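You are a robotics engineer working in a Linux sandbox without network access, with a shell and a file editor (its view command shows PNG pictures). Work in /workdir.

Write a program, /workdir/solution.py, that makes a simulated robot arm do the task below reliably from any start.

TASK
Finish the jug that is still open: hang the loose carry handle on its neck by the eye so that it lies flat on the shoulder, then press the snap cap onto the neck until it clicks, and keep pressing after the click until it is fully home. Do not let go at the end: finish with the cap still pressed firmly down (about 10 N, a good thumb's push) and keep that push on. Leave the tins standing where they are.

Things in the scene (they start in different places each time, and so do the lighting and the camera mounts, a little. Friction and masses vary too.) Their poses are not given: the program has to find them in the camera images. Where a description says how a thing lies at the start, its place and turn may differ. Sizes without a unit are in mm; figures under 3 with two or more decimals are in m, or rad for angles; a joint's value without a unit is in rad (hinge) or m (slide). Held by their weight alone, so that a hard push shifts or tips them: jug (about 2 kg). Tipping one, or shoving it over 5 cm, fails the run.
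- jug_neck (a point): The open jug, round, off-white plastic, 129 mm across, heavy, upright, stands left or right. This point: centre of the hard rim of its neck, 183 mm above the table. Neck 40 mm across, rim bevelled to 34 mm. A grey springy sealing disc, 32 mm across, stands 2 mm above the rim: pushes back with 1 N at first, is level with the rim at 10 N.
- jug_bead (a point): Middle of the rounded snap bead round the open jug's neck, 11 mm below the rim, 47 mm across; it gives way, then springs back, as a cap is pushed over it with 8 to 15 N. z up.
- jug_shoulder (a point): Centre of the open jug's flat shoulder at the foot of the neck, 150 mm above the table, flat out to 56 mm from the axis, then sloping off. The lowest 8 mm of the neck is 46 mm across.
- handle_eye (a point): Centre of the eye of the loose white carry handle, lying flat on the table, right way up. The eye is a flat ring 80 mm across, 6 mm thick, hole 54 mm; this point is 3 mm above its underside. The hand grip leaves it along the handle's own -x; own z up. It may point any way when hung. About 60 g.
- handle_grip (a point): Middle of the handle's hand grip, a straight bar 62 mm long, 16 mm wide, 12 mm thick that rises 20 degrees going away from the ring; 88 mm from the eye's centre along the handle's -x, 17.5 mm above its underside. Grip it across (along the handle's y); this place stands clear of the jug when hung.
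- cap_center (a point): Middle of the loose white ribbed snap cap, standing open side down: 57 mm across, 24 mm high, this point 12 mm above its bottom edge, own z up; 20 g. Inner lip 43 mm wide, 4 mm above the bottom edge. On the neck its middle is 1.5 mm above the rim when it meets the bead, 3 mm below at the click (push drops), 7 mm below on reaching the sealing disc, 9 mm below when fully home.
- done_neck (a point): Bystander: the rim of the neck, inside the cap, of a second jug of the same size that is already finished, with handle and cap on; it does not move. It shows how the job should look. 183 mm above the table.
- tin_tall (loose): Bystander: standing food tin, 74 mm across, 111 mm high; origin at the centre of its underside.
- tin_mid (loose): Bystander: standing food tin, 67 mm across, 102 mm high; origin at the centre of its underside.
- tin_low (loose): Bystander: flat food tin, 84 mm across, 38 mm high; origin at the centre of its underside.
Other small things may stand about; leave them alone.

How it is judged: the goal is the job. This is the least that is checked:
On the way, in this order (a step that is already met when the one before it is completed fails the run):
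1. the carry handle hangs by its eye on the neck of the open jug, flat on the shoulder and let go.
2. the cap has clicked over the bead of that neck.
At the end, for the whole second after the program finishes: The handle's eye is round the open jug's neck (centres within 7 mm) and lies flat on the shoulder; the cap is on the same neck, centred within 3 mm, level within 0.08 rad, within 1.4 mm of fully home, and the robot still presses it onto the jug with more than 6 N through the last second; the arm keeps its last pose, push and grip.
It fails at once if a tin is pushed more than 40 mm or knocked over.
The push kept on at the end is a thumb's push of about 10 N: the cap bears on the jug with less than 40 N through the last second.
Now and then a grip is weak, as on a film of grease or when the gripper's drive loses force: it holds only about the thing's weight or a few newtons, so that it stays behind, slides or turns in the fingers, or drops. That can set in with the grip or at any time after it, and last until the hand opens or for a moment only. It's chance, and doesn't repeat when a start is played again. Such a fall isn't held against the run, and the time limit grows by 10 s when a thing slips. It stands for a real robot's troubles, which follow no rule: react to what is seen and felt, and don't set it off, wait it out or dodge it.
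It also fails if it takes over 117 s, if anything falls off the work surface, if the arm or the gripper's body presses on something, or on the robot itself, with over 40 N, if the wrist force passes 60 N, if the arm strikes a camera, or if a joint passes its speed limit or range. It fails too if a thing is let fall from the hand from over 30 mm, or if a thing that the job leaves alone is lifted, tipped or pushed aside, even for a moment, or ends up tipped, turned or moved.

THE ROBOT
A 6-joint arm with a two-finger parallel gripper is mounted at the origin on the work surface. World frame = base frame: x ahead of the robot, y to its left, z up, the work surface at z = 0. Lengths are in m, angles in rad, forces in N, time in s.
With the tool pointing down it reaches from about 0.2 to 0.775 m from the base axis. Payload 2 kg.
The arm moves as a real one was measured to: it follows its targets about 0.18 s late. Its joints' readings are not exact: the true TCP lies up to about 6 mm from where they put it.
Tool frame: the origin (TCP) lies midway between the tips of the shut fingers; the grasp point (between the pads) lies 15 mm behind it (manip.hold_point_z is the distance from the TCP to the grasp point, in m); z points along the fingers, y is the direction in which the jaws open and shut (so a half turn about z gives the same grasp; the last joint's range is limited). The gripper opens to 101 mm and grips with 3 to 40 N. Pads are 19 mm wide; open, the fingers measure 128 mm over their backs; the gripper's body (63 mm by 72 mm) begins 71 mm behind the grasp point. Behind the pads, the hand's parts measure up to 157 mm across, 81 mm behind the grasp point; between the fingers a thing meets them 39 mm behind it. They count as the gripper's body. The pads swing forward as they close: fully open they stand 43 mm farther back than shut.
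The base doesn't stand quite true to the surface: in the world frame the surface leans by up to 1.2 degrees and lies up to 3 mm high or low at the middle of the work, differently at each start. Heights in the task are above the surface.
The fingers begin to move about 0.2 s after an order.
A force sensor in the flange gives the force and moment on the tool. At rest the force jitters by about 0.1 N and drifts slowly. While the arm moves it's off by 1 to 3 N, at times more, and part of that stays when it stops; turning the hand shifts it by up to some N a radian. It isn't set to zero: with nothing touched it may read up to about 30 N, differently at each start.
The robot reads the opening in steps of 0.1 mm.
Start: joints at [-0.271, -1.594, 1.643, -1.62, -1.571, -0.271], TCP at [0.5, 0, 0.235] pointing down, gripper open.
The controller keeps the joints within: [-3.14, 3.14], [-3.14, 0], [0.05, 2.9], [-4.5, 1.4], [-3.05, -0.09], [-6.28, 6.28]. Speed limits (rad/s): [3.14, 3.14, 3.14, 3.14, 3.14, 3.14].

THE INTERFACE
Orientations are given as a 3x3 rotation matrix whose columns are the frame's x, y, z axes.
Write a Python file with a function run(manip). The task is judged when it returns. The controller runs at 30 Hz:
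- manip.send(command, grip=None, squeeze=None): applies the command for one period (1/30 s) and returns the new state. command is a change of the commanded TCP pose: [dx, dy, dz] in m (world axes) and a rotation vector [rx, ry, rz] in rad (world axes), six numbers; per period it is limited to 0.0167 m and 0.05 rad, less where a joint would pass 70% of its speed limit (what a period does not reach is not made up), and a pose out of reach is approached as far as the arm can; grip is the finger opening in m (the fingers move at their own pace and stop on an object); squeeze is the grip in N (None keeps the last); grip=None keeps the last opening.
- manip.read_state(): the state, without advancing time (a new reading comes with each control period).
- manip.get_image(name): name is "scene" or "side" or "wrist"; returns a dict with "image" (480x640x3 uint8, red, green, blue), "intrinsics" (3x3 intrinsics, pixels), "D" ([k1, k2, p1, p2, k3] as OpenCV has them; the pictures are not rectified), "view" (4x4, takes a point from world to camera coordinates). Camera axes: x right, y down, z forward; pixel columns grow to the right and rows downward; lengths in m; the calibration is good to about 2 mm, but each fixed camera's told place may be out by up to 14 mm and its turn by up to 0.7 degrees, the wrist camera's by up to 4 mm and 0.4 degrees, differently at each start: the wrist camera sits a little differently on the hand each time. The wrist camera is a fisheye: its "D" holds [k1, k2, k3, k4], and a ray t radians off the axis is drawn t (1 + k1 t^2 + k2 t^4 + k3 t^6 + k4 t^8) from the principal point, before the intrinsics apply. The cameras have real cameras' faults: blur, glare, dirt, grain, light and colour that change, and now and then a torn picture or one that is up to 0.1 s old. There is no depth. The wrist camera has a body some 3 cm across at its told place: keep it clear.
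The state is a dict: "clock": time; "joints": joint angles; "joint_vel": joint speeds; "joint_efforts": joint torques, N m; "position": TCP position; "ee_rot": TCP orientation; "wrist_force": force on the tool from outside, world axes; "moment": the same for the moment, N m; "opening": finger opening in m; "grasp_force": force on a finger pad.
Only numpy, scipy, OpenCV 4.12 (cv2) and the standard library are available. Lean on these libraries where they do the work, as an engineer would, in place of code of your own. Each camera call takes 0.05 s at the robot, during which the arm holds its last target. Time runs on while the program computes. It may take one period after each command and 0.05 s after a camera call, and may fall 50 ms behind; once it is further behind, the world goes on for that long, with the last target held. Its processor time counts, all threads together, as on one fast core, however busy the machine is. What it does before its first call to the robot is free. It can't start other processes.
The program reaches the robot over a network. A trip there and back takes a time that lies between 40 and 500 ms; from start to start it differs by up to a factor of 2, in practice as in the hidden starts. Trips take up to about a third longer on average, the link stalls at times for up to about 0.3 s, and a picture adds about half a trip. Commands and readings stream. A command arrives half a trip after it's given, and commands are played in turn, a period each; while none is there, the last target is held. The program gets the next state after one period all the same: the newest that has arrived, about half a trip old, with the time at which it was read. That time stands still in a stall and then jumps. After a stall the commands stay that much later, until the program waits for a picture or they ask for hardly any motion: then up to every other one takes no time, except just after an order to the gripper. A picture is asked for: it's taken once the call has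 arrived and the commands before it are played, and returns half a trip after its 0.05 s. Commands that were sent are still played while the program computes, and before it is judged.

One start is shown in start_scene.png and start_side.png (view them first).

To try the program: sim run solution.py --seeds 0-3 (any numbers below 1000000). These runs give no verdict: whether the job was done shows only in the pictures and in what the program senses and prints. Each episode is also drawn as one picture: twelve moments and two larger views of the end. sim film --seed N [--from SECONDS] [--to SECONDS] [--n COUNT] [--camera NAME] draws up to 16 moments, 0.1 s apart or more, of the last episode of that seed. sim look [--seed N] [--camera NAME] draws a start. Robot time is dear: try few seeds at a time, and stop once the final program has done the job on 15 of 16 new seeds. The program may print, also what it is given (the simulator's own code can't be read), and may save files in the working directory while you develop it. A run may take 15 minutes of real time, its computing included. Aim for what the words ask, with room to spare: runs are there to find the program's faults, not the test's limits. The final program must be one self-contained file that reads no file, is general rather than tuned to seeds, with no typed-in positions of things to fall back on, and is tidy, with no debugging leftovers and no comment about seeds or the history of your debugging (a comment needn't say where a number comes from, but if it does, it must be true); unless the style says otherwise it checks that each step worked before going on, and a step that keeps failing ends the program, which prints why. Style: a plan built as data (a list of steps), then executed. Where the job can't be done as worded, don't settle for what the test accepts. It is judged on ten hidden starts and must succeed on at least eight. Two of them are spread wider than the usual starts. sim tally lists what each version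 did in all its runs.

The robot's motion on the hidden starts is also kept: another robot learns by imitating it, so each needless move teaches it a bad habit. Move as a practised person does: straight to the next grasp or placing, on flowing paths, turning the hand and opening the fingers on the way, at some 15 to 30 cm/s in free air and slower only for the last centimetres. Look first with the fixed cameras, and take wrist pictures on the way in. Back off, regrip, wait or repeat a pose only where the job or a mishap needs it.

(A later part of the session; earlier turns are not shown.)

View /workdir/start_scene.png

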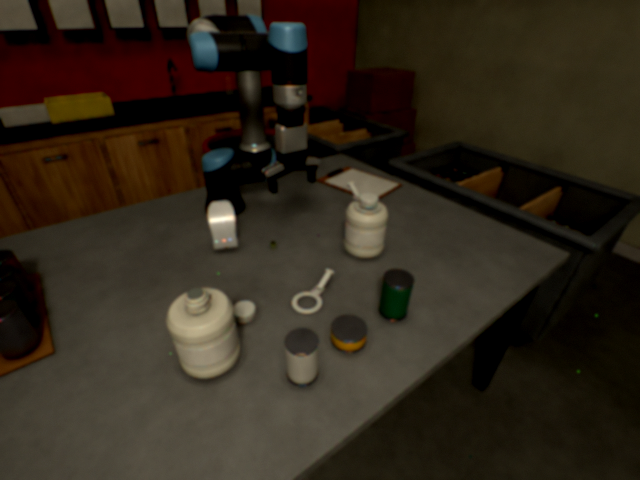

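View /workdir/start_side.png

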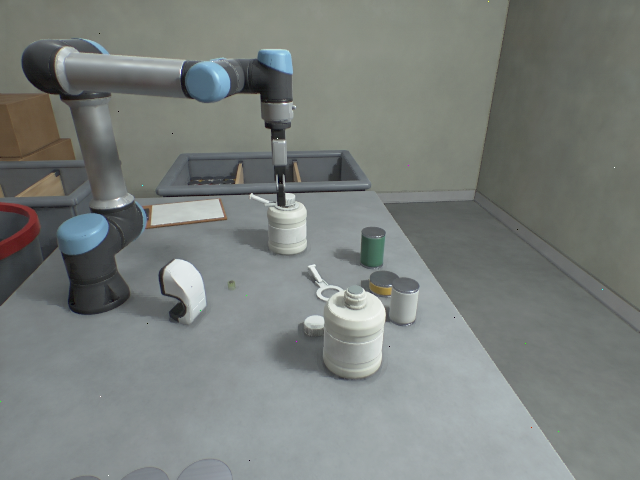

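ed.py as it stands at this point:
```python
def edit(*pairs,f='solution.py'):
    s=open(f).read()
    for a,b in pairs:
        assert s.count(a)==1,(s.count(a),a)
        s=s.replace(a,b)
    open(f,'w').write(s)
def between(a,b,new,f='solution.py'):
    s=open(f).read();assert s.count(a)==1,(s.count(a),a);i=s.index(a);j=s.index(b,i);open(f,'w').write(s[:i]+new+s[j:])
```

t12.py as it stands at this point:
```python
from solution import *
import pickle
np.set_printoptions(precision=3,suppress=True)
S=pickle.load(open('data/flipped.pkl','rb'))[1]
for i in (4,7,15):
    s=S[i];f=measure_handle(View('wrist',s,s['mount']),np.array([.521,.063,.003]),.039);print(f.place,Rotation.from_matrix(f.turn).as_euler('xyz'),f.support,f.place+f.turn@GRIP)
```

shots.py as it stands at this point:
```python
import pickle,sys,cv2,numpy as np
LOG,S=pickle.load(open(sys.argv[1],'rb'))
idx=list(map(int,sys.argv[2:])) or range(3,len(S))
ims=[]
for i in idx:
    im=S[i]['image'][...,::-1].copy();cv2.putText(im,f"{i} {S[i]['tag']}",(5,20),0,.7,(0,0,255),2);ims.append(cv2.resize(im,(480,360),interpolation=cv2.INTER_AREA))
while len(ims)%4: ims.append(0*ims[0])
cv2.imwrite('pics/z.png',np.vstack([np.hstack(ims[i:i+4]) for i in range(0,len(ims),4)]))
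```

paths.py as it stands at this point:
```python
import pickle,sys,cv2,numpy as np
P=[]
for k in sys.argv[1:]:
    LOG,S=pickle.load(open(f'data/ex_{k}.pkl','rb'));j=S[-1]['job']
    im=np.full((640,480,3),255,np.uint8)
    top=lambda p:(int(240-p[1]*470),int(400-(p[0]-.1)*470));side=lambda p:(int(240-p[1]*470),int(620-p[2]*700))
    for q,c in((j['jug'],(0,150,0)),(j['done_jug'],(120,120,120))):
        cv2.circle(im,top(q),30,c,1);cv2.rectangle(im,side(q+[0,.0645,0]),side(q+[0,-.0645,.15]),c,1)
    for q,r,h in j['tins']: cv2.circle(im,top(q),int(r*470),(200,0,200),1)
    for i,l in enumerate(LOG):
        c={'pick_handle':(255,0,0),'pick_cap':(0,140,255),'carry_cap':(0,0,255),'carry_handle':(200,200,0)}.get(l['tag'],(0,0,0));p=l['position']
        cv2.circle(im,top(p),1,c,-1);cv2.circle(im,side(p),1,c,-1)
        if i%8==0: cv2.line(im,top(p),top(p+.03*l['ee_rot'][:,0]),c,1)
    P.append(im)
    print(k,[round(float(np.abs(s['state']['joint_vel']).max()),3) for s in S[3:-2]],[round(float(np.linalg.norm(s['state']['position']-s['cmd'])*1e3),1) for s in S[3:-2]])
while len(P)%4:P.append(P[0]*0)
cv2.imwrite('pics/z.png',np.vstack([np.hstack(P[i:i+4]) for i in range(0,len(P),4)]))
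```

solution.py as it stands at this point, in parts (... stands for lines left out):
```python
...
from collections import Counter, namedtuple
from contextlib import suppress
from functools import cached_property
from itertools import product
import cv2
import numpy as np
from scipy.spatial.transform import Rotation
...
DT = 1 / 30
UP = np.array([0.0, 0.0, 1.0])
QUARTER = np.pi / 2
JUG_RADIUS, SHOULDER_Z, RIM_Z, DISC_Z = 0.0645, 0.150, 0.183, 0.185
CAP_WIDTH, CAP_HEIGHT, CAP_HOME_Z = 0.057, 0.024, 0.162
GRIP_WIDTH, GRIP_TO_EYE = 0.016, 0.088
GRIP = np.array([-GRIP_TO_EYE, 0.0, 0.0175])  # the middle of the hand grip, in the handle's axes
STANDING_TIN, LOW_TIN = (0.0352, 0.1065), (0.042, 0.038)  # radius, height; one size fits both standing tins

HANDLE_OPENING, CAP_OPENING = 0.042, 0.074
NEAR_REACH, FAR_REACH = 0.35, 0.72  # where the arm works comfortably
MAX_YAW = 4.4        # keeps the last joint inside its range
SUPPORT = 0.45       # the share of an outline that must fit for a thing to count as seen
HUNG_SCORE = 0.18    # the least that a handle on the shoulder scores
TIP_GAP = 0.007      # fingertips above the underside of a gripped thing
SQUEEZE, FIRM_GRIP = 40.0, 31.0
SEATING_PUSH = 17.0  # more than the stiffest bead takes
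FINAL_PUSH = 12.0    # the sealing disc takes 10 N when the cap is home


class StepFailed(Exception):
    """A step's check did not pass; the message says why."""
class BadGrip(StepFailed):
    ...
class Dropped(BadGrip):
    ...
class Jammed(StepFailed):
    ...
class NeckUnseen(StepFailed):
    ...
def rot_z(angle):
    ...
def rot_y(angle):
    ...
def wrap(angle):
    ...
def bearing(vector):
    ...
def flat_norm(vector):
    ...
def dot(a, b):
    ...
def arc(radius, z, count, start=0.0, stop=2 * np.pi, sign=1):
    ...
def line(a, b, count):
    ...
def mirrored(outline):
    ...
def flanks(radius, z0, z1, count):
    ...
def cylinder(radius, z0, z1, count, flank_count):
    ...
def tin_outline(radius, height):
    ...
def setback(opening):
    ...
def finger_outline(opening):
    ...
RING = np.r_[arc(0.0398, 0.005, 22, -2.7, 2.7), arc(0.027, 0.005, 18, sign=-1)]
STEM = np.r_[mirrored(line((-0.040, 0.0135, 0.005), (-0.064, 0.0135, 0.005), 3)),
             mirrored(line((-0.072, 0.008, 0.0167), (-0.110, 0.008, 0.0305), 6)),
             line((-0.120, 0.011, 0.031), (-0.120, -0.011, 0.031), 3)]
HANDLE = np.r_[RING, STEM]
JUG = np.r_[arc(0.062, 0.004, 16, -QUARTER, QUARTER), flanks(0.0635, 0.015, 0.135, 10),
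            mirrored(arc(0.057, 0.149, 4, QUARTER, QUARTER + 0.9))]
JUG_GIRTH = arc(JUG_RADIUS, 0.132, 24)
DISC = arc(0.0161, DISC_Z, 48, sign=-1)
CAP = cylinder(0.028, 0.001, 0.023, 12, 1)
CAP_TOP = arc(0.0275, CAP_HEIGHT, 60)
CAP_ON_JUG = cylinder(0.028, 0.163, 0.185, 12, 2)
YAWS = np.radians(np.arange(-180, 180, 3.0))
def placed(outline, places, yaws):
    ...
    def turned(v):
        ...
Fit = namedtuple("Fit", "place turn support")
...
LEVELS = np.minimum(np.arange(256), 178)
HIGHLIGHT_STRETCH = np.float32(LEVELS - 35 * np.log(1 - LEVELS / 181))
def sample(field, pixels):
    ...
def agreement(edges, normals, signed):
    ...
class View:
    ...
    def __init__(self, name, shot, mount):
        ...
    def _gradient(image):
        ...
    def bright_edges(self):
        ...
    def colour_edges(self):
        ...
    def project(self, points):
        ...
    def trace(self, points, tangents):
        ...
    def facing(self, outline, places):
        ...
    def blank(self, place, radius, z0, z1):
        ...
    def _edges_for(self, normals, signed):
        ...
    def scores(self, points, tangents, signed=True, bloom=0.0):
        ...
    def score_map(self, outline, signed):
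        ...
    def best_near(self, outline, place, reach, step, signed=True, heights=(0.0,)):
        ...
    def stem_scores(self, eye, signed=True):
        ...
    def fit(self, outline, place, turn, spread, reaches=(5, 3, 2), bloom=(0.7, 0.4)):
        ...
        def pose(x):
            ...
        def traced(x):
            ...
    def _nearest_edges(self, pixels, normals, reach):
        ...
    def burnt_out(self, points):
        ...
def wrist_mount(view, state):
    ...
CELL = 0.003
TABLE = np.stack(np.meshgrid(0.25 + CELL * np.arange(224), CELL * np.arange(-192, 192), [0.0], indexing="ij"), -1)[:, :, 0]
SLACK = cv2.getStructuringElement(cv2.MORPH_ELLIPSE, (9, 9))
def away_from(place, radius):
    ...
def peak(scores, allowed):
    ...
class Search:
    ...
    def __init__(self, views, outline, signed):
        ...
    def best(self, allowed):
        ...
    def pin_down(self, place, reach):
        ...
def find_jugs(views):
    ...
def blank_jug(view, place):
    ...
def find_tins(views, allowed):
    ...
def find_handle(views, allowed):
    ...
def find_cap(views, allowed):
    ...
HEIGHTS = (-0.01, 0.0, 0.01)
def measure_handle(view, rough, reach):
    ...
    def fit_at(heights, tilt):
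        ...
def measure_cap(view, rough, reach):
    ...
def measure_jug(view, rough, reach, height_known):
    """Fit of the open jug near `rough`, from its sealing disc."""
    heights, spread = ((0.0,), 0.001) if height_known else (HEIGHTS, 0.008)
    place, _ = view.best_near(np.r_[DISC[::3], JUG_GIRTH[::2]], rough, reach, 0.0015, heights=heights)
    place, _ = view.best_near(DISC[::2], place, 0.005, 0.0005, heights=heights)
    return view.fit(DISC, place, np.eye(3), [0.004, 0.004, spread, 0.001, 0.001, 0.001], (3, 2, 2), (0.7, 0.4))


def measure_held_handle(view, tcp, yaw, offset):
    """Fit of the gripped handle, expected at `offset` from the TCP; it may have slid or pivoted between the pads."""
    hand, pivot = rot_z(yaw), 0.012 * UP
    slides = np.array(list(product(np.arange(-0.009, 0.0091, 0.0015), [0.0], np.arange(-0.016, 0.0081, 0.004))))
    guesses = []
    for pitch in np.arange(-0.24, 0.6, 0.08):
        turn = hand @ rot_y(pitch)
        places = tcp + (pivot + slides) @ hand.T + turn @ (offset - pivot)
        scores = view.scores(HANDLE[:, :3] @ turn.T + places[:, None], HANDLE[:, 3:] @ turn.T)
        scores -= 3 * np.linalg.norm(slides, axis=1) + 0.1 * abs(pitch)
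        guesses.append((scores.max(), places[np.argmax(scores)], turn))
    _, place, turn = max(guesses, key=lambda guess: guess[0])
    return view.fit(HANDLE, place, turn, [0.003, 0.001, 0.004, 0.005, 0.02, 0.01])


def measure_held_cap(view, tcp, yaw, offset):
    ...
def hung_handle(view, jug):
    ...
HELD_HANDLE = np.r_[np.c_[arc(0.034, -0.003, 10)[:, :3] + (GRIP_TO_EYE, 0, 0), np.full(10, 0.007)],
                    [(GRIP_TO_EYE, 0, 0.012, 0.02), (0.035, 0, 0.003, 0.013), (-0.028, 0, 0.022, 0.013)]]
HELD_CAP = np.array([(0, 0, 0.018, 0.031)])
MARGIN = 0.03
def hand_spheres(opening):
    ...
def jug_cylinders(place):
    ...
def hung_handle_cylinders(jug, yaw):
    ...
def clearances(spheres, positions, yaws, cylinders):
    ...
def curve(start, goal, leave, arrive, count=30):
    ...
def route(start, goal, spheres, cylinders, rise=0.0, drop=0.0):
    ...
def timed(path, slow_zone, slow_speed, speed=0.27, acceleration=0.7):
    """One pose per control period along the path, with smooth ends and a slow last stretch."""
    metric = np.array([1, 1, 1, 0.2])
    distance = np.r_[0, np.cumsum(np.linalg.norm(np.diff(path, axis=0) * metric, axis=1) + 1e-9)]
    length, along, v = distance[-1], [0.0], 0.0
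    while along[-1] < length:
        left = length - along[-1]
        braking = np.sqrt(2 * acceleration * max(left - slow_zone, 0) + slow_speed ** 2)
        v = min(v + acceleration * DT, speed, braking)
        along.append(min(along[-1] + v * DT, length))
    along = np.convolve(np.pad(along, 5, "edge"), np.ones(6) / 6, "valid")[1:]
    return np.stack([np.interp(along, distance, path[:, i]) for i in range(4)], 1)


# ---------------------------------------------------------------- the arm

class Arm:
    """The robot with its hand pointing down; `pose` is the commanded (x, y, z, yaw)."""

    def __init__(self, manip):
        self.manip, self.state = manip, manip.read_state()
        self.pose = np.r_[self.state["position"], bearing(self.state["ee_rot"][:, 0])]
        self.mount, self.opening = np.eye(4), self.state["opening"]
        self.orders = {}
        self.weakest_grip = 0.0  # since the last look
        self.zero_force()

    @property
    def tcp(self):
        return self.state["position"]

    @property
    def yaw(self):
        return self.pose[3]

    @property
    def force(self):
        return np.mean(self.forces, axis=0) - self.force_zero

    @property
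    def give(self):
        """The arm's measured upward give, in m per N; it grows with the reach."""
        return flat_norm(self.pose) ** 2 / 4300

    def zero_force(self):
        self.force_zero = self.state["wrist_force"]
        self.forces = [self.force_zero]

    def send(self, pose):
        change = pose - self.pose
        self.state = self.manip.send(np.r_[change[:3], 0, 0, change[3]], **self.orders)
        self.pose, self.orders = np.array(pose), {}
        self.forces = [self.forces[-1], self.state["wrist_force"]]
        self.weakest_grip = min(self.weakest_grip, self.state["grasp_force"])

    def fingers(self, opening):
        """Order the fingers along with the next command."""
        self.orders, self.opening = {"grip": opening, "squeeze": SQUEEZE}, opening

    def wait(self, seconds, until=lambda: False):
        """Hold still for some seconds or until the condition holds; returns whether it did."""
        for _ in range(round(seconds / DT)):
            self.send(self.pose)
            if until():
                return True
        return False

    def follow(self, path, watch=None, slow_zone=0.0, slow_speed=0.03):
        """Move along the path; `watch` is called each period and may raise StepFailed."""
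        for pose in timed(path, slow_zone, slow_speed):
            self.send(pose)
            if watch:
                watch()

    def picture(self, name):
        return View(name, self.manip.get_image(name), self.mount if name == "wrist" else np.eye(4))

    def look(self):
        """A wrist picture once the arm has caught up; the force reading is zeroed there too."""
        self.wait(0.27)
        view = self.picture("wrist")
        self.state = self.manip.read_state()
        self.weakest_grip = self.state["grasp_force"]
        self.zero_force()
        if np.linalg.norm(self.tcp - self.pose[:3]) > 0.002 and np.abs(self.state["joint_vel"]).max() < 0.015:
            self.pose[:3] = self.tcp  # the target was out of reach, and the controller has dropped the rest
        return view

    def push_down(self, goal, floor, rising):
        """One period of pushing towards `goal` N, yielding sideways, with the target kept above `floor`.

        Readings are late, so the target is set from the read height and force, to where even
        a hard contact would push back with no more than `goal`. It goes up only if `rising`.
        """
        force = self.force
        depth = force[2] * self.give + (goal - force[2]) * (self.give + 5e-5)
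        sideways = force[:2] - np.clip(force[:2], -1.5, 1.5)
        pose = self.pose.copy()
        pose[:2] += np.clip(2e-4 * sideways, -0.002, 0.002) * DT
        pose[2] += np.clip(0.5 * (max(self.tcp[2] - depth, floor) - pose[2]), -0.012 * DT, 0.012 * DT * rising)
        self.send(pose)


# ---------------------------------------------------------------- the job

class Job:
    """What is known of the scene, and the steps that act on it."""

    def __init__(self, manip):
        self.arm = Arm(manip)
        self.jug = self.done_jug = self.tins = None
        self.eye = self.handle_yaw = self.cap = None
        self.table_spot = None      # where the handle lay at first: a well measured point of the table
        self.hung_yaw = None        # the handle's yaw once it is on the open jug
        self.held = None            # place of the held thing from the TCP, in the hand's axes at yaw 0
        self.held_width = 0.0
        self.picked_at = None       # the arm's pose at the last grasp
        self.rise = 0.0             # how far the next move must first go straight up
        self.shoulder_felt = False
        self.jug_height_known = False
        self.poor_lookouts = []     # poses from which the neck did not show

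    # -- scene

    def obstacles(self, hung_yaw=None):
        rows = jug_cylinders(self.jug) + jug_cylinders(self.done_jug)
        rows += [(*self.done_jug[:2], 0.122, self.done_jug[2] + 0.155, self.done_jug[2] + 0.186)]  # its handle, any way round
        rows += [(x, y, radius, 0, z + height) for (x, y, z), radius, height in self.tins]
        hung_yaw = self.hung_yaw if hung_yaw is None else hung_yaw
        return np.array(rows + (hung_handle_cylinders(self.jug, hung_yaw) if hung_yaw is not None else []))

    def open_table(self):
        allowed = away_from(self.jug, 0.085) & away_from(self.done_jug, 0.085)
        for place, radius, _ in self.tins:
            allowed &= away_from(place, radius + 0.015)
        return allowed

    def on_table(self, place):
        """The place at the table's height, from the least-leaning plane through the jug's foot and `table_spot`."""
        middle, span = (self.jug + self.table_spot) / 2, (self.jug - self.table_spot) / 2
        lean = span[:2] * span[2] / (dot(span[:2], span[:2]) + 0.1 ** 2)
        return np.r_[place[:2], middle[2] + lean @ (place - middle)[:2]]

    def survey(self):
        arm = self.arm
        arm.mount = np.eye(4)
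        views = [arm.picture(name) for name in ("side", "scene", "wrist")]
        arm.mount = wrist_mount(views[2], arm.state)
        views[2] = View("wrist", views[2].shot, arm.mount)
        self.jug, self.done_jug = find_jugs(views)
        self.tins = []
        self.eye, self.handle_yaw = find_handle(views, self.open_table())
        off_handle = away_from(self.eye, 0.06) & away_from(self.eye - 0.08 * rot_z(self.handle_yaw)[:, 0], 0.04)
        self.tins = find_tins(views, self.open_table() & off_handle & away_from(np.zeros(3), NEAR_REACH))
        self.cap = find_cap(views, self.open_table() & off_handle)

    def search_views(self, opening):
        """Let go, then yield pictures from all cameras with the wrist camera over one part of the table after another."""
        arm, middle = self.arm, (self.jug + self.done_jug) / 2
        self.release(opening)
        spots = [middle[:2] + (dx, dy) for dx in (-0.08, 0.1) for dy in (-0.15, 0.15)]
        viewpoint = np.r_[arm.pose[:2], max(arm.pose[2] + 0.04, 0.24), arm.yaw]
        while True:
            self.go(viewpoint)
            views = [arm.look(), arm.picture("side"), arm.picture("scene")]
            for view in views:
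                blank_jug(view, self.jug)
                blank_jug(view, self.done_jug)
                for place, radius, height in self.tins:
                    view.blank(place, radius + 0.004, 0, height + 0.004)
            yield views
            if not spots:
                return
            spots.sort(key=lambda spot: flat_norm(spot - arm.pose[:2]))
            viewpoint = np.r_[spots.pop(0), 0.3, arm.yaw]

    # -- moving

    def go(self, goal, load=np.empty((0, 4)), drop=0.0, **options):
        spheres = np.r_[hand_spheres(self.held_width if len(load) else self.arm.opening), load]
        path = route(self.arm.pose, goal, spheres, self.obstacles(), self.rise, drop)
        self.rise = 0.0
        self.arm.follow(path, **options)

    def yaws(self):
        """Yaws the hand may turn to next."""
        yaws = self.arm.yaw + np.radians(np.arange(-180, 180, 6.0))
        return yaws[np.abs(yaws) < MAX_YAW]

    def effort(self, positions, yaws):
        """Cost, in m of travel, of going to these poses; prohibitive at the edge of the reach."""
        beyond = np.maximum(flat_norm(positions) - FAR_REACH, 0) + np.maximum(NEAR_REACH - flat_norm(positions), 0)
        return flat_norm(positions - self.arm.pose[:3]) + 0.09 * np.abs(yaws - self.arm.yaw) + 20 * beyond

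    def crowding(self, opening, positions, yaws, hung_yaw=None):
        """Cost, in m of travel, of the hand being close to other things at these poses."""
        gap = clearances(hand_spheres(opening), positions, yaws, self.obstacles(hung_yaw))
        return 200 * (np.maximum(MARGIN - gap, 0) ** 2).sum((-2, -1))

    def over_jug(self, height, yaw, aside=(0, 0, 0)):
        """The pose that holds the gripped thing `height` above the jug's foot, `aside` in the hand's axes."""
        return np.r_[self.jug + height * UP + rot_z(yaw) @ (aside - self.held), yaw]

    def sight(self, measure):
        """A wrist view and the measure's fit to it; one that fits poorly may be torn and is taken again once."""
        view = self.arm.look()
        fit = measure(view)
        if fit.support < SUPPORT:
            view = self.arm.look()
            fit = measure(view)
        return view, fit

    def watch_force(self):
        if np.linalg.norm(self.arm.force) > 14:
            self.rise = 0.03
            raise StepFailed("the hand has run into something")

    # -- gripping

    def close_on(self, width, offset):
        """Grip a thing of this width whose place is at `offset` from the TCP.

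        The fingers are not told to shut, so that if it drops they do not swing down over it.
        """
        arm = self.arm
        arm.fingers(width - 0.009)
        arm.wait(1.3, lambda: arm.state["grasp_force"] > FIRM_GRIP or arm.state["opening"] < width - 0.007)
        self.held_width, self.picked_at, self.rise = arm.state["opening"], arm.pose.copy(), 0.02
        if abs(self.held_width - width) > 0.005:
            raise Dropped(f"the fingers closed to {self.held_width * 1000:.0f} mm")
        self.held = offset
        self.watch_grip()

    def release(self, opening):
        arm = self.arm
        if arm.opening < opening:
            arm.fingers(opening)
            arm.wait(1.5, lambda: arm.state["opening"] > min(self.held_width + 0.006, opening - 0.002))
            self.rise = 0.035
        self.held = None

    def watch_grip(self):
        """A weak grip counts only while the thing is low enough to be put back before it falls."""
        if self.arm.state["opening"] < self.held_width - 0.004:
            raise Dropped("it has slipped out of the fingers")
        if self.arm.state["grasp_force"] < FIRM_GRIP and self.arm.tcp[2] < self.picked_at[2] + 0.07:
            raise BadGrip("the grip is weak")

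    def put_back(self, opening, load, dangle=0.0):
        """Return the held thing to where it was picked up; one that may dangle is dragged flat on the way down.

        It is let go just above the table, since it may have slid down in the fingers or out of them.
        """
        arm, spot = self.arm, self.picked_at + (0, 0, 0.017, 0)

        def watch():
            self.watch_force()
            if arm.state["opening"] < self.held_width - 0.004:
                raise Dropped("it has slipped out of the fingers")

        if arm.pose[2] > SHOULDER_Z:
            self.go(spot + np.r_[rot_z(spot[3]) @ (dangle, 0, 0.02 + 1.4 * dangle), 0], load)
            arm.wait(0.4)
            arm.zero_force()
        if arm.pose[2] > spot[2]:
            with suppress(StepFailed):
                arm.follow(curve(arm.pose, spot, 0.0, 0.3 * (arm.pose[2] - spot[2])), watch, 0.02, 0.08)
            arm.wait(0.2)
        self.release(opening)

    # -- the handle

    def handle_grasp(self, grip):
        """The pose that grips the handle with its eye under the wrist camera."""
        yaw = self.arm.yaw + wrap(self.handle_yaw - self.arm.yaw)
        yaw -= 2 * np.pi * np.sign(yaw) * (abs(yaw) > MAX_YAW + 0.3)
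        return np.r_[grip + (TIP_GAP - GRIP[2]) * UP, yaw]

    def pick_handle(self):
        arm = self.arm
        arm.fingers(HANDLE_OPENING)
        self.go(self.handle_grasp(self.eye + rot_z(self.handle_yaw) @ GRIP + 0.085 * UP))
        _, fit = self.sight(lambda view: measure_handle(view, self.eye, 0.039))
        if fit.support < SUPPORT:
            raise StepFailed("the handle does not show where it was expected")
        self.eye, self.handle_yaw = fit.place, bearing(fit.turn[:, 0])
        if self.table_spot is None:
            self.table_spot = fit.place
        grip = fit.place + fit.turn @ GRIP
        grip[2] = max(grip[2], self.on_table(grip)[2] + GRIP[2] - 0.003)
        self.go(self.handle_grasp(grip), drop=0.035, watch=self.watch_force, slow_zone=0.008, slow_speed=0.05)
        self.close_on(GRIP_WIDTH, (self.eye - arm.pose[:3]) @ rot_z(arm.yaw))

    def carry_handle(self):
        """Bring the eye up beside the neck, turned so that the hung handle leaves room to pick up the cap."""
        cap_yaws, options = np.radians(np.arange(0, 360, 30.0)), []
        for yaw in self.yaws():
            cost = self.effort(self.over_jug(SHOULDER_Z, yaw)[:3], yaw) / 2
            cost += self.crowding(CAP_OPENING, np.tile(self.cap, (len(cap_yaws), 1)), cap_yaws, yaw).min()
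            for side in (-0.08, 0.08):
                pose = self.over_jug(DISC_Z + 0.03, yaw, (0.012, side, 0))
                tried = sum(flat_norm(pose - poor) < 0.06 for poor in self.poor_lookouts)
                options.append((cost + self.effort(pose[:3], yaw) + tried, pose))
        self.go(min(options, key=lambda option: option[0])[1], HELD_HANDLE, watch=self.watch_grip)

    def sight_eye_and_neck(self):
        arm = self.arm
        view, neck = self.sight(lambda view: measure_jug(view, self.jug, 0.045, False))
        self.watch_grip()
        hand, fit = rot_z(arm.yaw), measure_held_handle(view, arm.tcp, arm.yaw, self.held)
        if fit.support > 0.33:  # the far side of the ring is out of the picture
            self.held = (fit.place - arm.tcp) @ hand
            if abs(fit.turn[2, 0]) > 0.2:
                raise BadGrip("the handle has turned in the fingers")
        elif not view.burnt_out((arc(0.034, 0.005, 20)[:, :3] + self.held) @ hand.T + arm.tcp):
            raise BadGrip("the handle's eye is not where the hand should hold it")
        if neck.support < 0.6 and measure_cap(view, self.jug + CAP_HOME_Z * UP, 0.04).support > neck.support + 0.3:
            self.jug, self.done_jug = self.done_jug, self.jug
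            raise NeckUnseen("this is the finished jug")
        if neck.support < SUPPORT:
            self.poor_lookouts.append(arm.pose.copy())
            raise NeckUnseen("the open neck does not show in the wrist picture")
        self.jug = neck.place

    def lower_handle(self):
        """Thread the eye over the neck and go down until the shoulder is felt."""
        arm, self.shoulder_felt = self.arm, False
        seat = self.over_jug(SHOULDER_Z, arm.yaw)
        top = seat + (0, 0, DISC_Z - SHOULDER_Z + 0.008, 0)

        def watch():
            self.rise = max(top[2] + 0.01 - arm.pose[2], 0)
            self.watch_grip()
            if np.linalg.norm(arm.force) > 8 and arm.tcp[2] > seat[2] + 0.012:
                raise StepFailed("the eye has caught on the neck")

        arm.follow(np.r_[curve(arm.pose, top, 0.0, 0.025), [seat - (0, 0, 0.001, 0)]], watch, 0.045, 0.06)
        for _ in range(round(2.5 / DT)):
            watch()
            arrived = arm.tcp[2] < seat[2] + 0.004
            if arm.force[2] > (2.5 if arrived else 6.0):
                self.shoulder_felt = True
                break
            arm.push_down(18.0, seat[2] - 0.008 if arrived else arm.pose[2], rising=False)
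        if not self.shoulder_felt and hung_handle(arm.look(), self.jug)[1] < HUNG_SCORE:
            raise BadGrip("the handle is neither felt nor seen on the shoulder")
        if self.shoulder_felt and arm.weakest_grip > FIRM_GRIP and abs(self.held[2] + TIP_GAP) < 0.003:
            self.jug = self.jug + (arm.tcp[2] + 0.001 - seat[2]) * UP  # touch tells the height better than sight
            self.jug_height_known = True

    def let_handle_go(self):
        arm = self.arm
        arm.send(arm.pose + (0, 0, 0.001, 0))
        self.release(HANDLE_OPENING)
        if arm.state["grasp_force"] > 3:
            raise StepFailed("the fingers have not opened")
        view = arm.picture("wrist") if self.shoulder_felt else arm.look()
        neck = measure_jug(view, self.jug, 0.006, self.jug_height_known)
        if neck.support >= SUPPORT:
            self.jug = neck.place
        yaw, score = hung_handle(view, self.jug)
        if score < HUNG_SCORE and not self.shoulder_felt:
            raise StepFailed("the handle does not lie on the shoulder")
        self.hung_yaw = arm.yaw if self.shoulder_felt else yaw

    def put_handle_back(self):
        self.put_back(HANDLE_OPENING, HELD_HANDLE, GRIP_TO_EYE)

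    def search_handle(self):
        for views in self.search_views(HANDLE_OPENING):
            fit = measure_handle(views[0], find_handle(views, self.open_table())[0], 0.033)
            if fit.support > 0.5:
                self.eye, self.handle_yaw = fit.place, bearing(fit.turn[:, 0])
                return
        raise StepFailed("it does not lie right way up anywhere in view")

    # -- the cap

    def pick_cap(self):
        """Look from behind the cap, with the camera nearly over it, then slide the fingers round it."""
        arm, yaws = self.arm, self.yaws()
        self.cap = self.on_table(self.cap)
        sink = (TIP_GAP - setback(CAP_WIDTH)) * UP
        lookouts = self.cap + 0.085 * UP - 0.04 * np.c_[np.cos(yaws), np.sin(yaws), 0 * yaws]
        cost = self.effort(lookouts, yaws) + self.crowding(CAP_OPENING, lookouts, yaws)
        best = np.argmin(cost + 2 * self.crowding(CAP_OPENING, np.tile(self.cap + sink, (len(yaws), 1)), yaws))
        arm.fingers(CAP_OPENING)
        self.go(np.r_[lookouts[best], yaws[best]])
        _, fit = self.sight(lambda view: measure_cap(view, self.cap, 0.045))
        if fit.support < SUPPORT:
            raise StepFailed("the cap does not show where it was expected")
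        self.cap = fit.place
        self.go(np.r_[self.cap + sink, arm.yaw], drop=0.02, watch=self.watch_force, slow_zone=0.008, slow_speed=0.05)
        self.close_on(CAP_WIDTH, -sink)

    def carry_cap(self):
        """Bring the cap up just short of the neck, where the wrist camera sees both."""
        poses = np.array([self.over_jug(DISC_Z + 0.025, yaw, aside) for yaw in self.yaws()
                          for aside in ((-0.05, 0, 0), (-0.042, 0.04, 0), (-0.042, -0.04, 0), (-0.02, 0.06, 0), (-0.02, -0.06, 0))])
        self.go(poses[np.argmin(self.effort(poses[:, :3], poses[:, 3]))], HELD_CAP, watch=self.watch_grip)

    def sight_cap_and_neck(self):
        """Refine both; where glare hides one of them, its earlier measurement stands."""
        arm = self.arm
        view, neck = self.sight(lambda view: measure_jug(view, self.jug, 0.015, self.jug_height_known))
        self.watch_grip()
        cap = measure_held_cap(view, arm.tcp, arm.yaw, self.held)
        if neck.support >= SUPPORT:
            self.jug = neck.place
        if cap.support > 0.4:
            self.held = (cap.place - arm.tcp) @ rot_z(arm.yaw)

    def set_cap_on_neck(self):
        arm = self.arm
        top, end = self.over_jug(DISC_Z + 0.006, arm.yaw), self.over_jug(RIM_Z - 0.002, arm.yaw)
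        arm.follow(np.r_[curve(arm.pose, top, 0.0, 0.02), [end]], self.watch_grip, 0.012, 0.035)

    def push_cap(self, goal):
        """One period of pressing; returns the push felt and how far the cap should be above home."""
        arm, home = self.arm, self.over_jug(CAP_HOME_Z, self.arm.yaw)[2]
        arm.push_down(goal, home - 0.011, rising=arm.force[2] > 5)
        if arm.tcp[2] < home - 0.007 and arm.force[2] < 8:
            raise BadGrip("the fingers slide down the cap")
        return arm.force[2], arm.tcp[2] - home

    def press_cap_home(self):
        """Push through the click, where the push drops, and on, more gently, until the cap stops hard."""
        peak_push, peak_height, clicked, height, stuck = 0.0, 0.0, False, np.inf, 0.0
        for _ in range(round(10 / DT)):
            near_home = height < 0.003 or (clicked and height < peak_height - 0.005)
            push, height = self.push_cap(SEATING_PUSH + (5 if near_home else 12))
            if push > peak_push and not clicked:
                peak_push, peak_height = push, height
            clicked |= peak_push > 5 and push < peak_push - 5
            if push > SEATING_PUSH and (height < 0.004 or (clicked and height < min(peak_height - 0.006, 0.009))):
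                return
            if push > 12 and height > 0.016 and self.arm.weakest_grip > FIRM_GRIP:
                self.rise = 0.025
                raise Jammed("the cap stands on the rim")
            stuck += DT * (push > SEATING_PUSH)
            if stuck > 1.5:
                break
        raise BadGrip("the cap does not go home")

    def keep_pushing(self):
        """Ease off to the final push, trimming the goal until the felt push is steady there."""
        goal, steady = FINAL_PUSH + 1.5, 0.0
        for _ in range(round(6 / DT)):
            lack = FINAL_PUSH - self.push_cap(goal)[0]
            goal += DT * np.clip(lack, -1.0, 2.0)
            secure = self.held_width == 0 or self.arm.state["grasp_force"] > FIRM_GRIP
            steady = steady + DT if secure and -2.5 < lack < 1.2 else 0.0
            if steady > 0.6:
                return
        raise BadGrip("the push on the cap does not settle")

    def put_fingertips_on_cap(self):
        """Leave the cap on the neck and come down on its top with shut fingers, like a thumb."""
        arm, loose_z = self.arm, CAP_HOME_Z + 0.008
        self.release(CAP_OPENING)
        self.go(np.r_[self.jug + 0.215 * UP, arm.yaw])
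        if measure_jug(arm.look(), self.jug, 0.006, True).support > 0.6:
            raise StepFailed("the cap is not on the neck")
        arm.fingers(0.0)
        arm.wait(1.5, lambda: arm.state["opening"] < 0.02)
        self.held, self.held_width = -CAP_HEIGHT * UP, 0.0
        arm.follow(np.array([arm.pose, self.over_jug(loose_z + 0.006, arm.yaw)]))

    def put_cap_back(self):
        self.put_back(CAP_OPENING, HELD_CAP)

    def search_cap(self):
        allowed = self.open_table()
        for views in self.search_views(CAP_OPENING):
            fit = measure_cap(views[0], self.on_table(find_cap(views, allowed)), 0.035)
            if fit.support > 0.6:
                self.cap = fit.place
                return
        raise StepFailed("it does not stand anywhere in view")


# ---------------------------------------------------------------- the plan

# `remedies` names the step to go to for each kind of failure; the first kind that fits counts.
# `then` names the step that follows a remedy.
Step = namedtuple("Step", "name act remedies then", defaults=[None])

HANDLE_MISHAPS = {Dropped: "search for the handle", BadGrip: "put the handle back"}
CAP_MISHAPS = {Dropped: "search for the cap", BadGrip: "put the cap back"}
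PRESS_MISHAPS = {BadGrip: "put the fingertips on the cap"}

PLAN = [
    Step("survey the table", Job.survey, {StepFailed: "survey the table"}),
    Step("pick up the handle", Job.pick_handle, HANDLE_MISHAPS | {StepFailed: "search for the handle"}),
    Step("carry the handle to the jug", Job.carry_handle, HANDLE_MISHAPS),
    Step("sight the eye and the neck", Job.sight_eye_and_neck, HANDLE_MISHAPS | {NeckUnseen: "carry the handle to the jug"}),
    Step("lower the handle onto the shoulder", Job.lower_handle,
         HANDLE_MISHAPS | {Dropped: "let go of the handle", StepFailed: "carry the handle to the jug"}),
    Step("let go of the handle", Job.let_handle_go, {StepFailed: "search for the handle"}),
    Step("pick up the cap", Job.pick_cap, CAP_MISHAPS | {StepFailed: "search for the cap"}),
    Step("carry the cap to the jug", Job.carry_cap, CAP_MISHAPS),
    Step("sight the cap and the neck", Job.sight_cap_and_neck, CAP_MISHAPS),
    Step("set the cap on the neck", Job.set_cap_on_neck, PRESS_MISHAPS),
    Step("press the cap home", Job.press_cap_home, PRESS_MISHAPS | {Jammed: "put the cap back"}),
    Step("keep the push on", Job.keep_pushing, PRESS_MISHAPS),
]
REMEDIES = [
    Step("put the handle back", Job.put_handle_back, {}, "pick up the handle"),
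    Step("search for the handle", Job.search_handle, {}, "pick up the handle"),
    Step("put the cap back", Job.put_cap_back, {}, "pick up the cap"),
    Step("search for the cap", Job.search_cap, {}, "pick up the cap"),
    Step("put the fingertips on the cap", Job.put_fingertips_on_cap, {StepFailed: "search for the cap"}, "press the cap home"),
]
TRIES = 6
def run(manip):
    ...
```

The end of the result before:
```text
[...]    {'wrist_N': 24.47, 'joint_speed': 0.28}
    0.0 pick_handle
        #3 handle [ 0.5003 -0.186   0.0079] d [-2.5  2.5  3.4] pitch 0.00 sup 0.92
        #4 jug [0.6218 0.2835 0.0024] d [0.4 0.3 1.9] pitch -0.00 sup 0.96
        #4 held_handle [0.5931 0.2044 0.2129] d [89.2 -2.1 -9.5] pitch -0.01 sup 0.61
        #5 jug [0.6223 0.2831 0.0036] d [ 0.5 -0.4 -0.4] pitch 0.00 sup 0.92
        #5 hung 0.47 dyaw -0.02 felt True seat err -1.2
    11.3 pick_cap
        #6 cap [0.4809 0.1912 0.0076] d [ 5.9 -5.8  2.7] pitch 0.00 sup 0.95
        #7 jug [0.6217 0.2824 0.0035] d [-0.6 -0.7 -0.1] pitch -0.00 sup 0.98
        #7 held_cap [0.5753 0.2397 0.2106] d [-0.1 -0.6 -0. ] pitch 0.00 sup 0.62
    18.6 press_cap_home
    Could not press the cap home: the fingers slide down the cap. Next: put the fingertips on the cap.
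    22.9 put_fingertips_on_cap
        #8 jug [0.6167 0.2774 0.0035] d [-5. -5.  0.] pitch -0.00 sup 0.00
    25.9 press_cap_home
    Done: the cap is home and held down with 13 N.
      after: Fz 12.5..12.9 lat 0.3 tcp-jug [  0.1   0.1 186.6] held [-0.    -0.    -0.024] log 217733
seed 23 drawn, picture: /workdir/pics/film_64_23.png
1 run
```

```bash
cd /workdir; python3 - <<'E'
from ed import *
edit(("self.close_on(GRIP_WIDTH, (self.eye - arm.pose[:3]) @ rot_z(arm.yaw))","self.close_on(GRIP_WIDTH, np.array([GRIP_TO_EYE, 0, self.eye[2] - arm.pose[2]]))"),
("    for pitch in np.arange(-0.24, 0.6, 0.08):\n        turn = hand @ rot_y(pitch)\n        places = tcp + (pivot + slides) @ hand.T + turn @ (offset - pivot)",
 "    for pitch in np.arange(-0.4, 0.6, 0.08):\n        turn = hand @ rot_y(pitch)\n        places = tcp + (pivot + slides) @ hand.T + turn @ (EYE_IN_HAND - pivot)"),
("def measure_held_handle(view, tcp, yaw, offset):\n    \"\"\"Fit of the gripped handle, expected at `offset` from the TCP; it may","def measure_held_handle(view, tcp, yaw):\n    \"\"\"Fit of the gripped handle; it may"),
("measure_held_handle(view, arm.tcp, arm.yaw, self.held)","measure_held_handle(view, arm.tcp, arm.yaw)"),
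("SQUEEZE, FIRM_GRIP","EYE_IN_HAND = np.array([GRIP_TO_EYE, 0.0, -TIP_GAP])\nSQUEEZE, FIRM_GRIP"),
("""            self.held = (fit.place - arm.tcp) @ hand
            if abs(fit.turn[2, 0]) > 0.2:""","""            self.held, self.held_tilt = (fit.place - arm.tcp) @ hand, abs(fit.turn[2, 0])
            if self.held_tilt > 0.28:"""),
("        self.held_width = 0.0\n        self.picked_at","        self.held_width = self.held_tilt = 0.0\n        self.picked_at"),
("        self.held = offset\n","        self.held, self.held_tilt = offset, 0.0\n"),
("        seat = self.over_jug(SHOULDER_Z, arm.yaw)\n        top =","        lean = 0.05 * self.held_tilt * (self.held_tilt > 0.12)  # a tilted handle touches with its edge first\n        seat = self.over_jug(SHOULDER_Z + lean, arm.yaw)\n        top ="),
("and abs(self.held[2] + TIP_GAP) < 0.003:","and not lean and abs(self.held[2] + TIP_GAP) < 0.003:"),
)
E
cat > t12.py <<'E'
from solution import *
import pickle,glob
np.set_printoptions(precision=3,suppress=True)
for k in ('125052','178189','103281','217733'):
  for i,s in enumerate(pickle.load(open(f'data/ex_{k}.pkl','rb'))[1]):
    if s['tag']=='sight_eye_and_neck':
        p=s['state']['position'];f=measure_held_handle(View('wrist',s,s['mount']),p,s['yaw']);print(k,i,(f.place-p)@rot_z(s['yaw'])*1e3,-f.turn[2,0],f.support)
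E
python3 t12.py; python3 shots.py data/ex_125052.pkl 7 8 10 18
```

View /workdir/pics/z.png

```text
125052 8 [86.713 -0.113 12.383] -0.32830664936232623 0.2786885245901639
125052 10 [86.949 -0.028 13.042] -0.32968454936080976 0.29508196721311475
125052 12 [87.494  0.057 10.508] -0.23967305113677856 0.2786885245901639
125052 14 [87.678 -0.065  9.288] -0.15710602684212147 0.3442622950819672
125052 16 [88.041  0.236  8.536] -0.15373983903963495 0.29508196721311475
125052 18 [88.408  0.196  8.06 ] -0.15790201657140243 0.32786885245901637
178189 4 [88.928 -0.081 -5.31 ] -0.09882654493835355 0.47540983606557374
178189 5 [89.999  0.096 31.099] -0.35173590625649565 0.2786885245901639
178189 7 [88.945 -0.116 -5.798] 0.026578481042578355 0.5081967213114754
103281 5 [87.15  -0.361 -7.282] 0.00041393599259846256 0.639344262295082
217733 4 [89.13  -2.065 -9.334] -0.007277474465520913 0.6229508196721312
```

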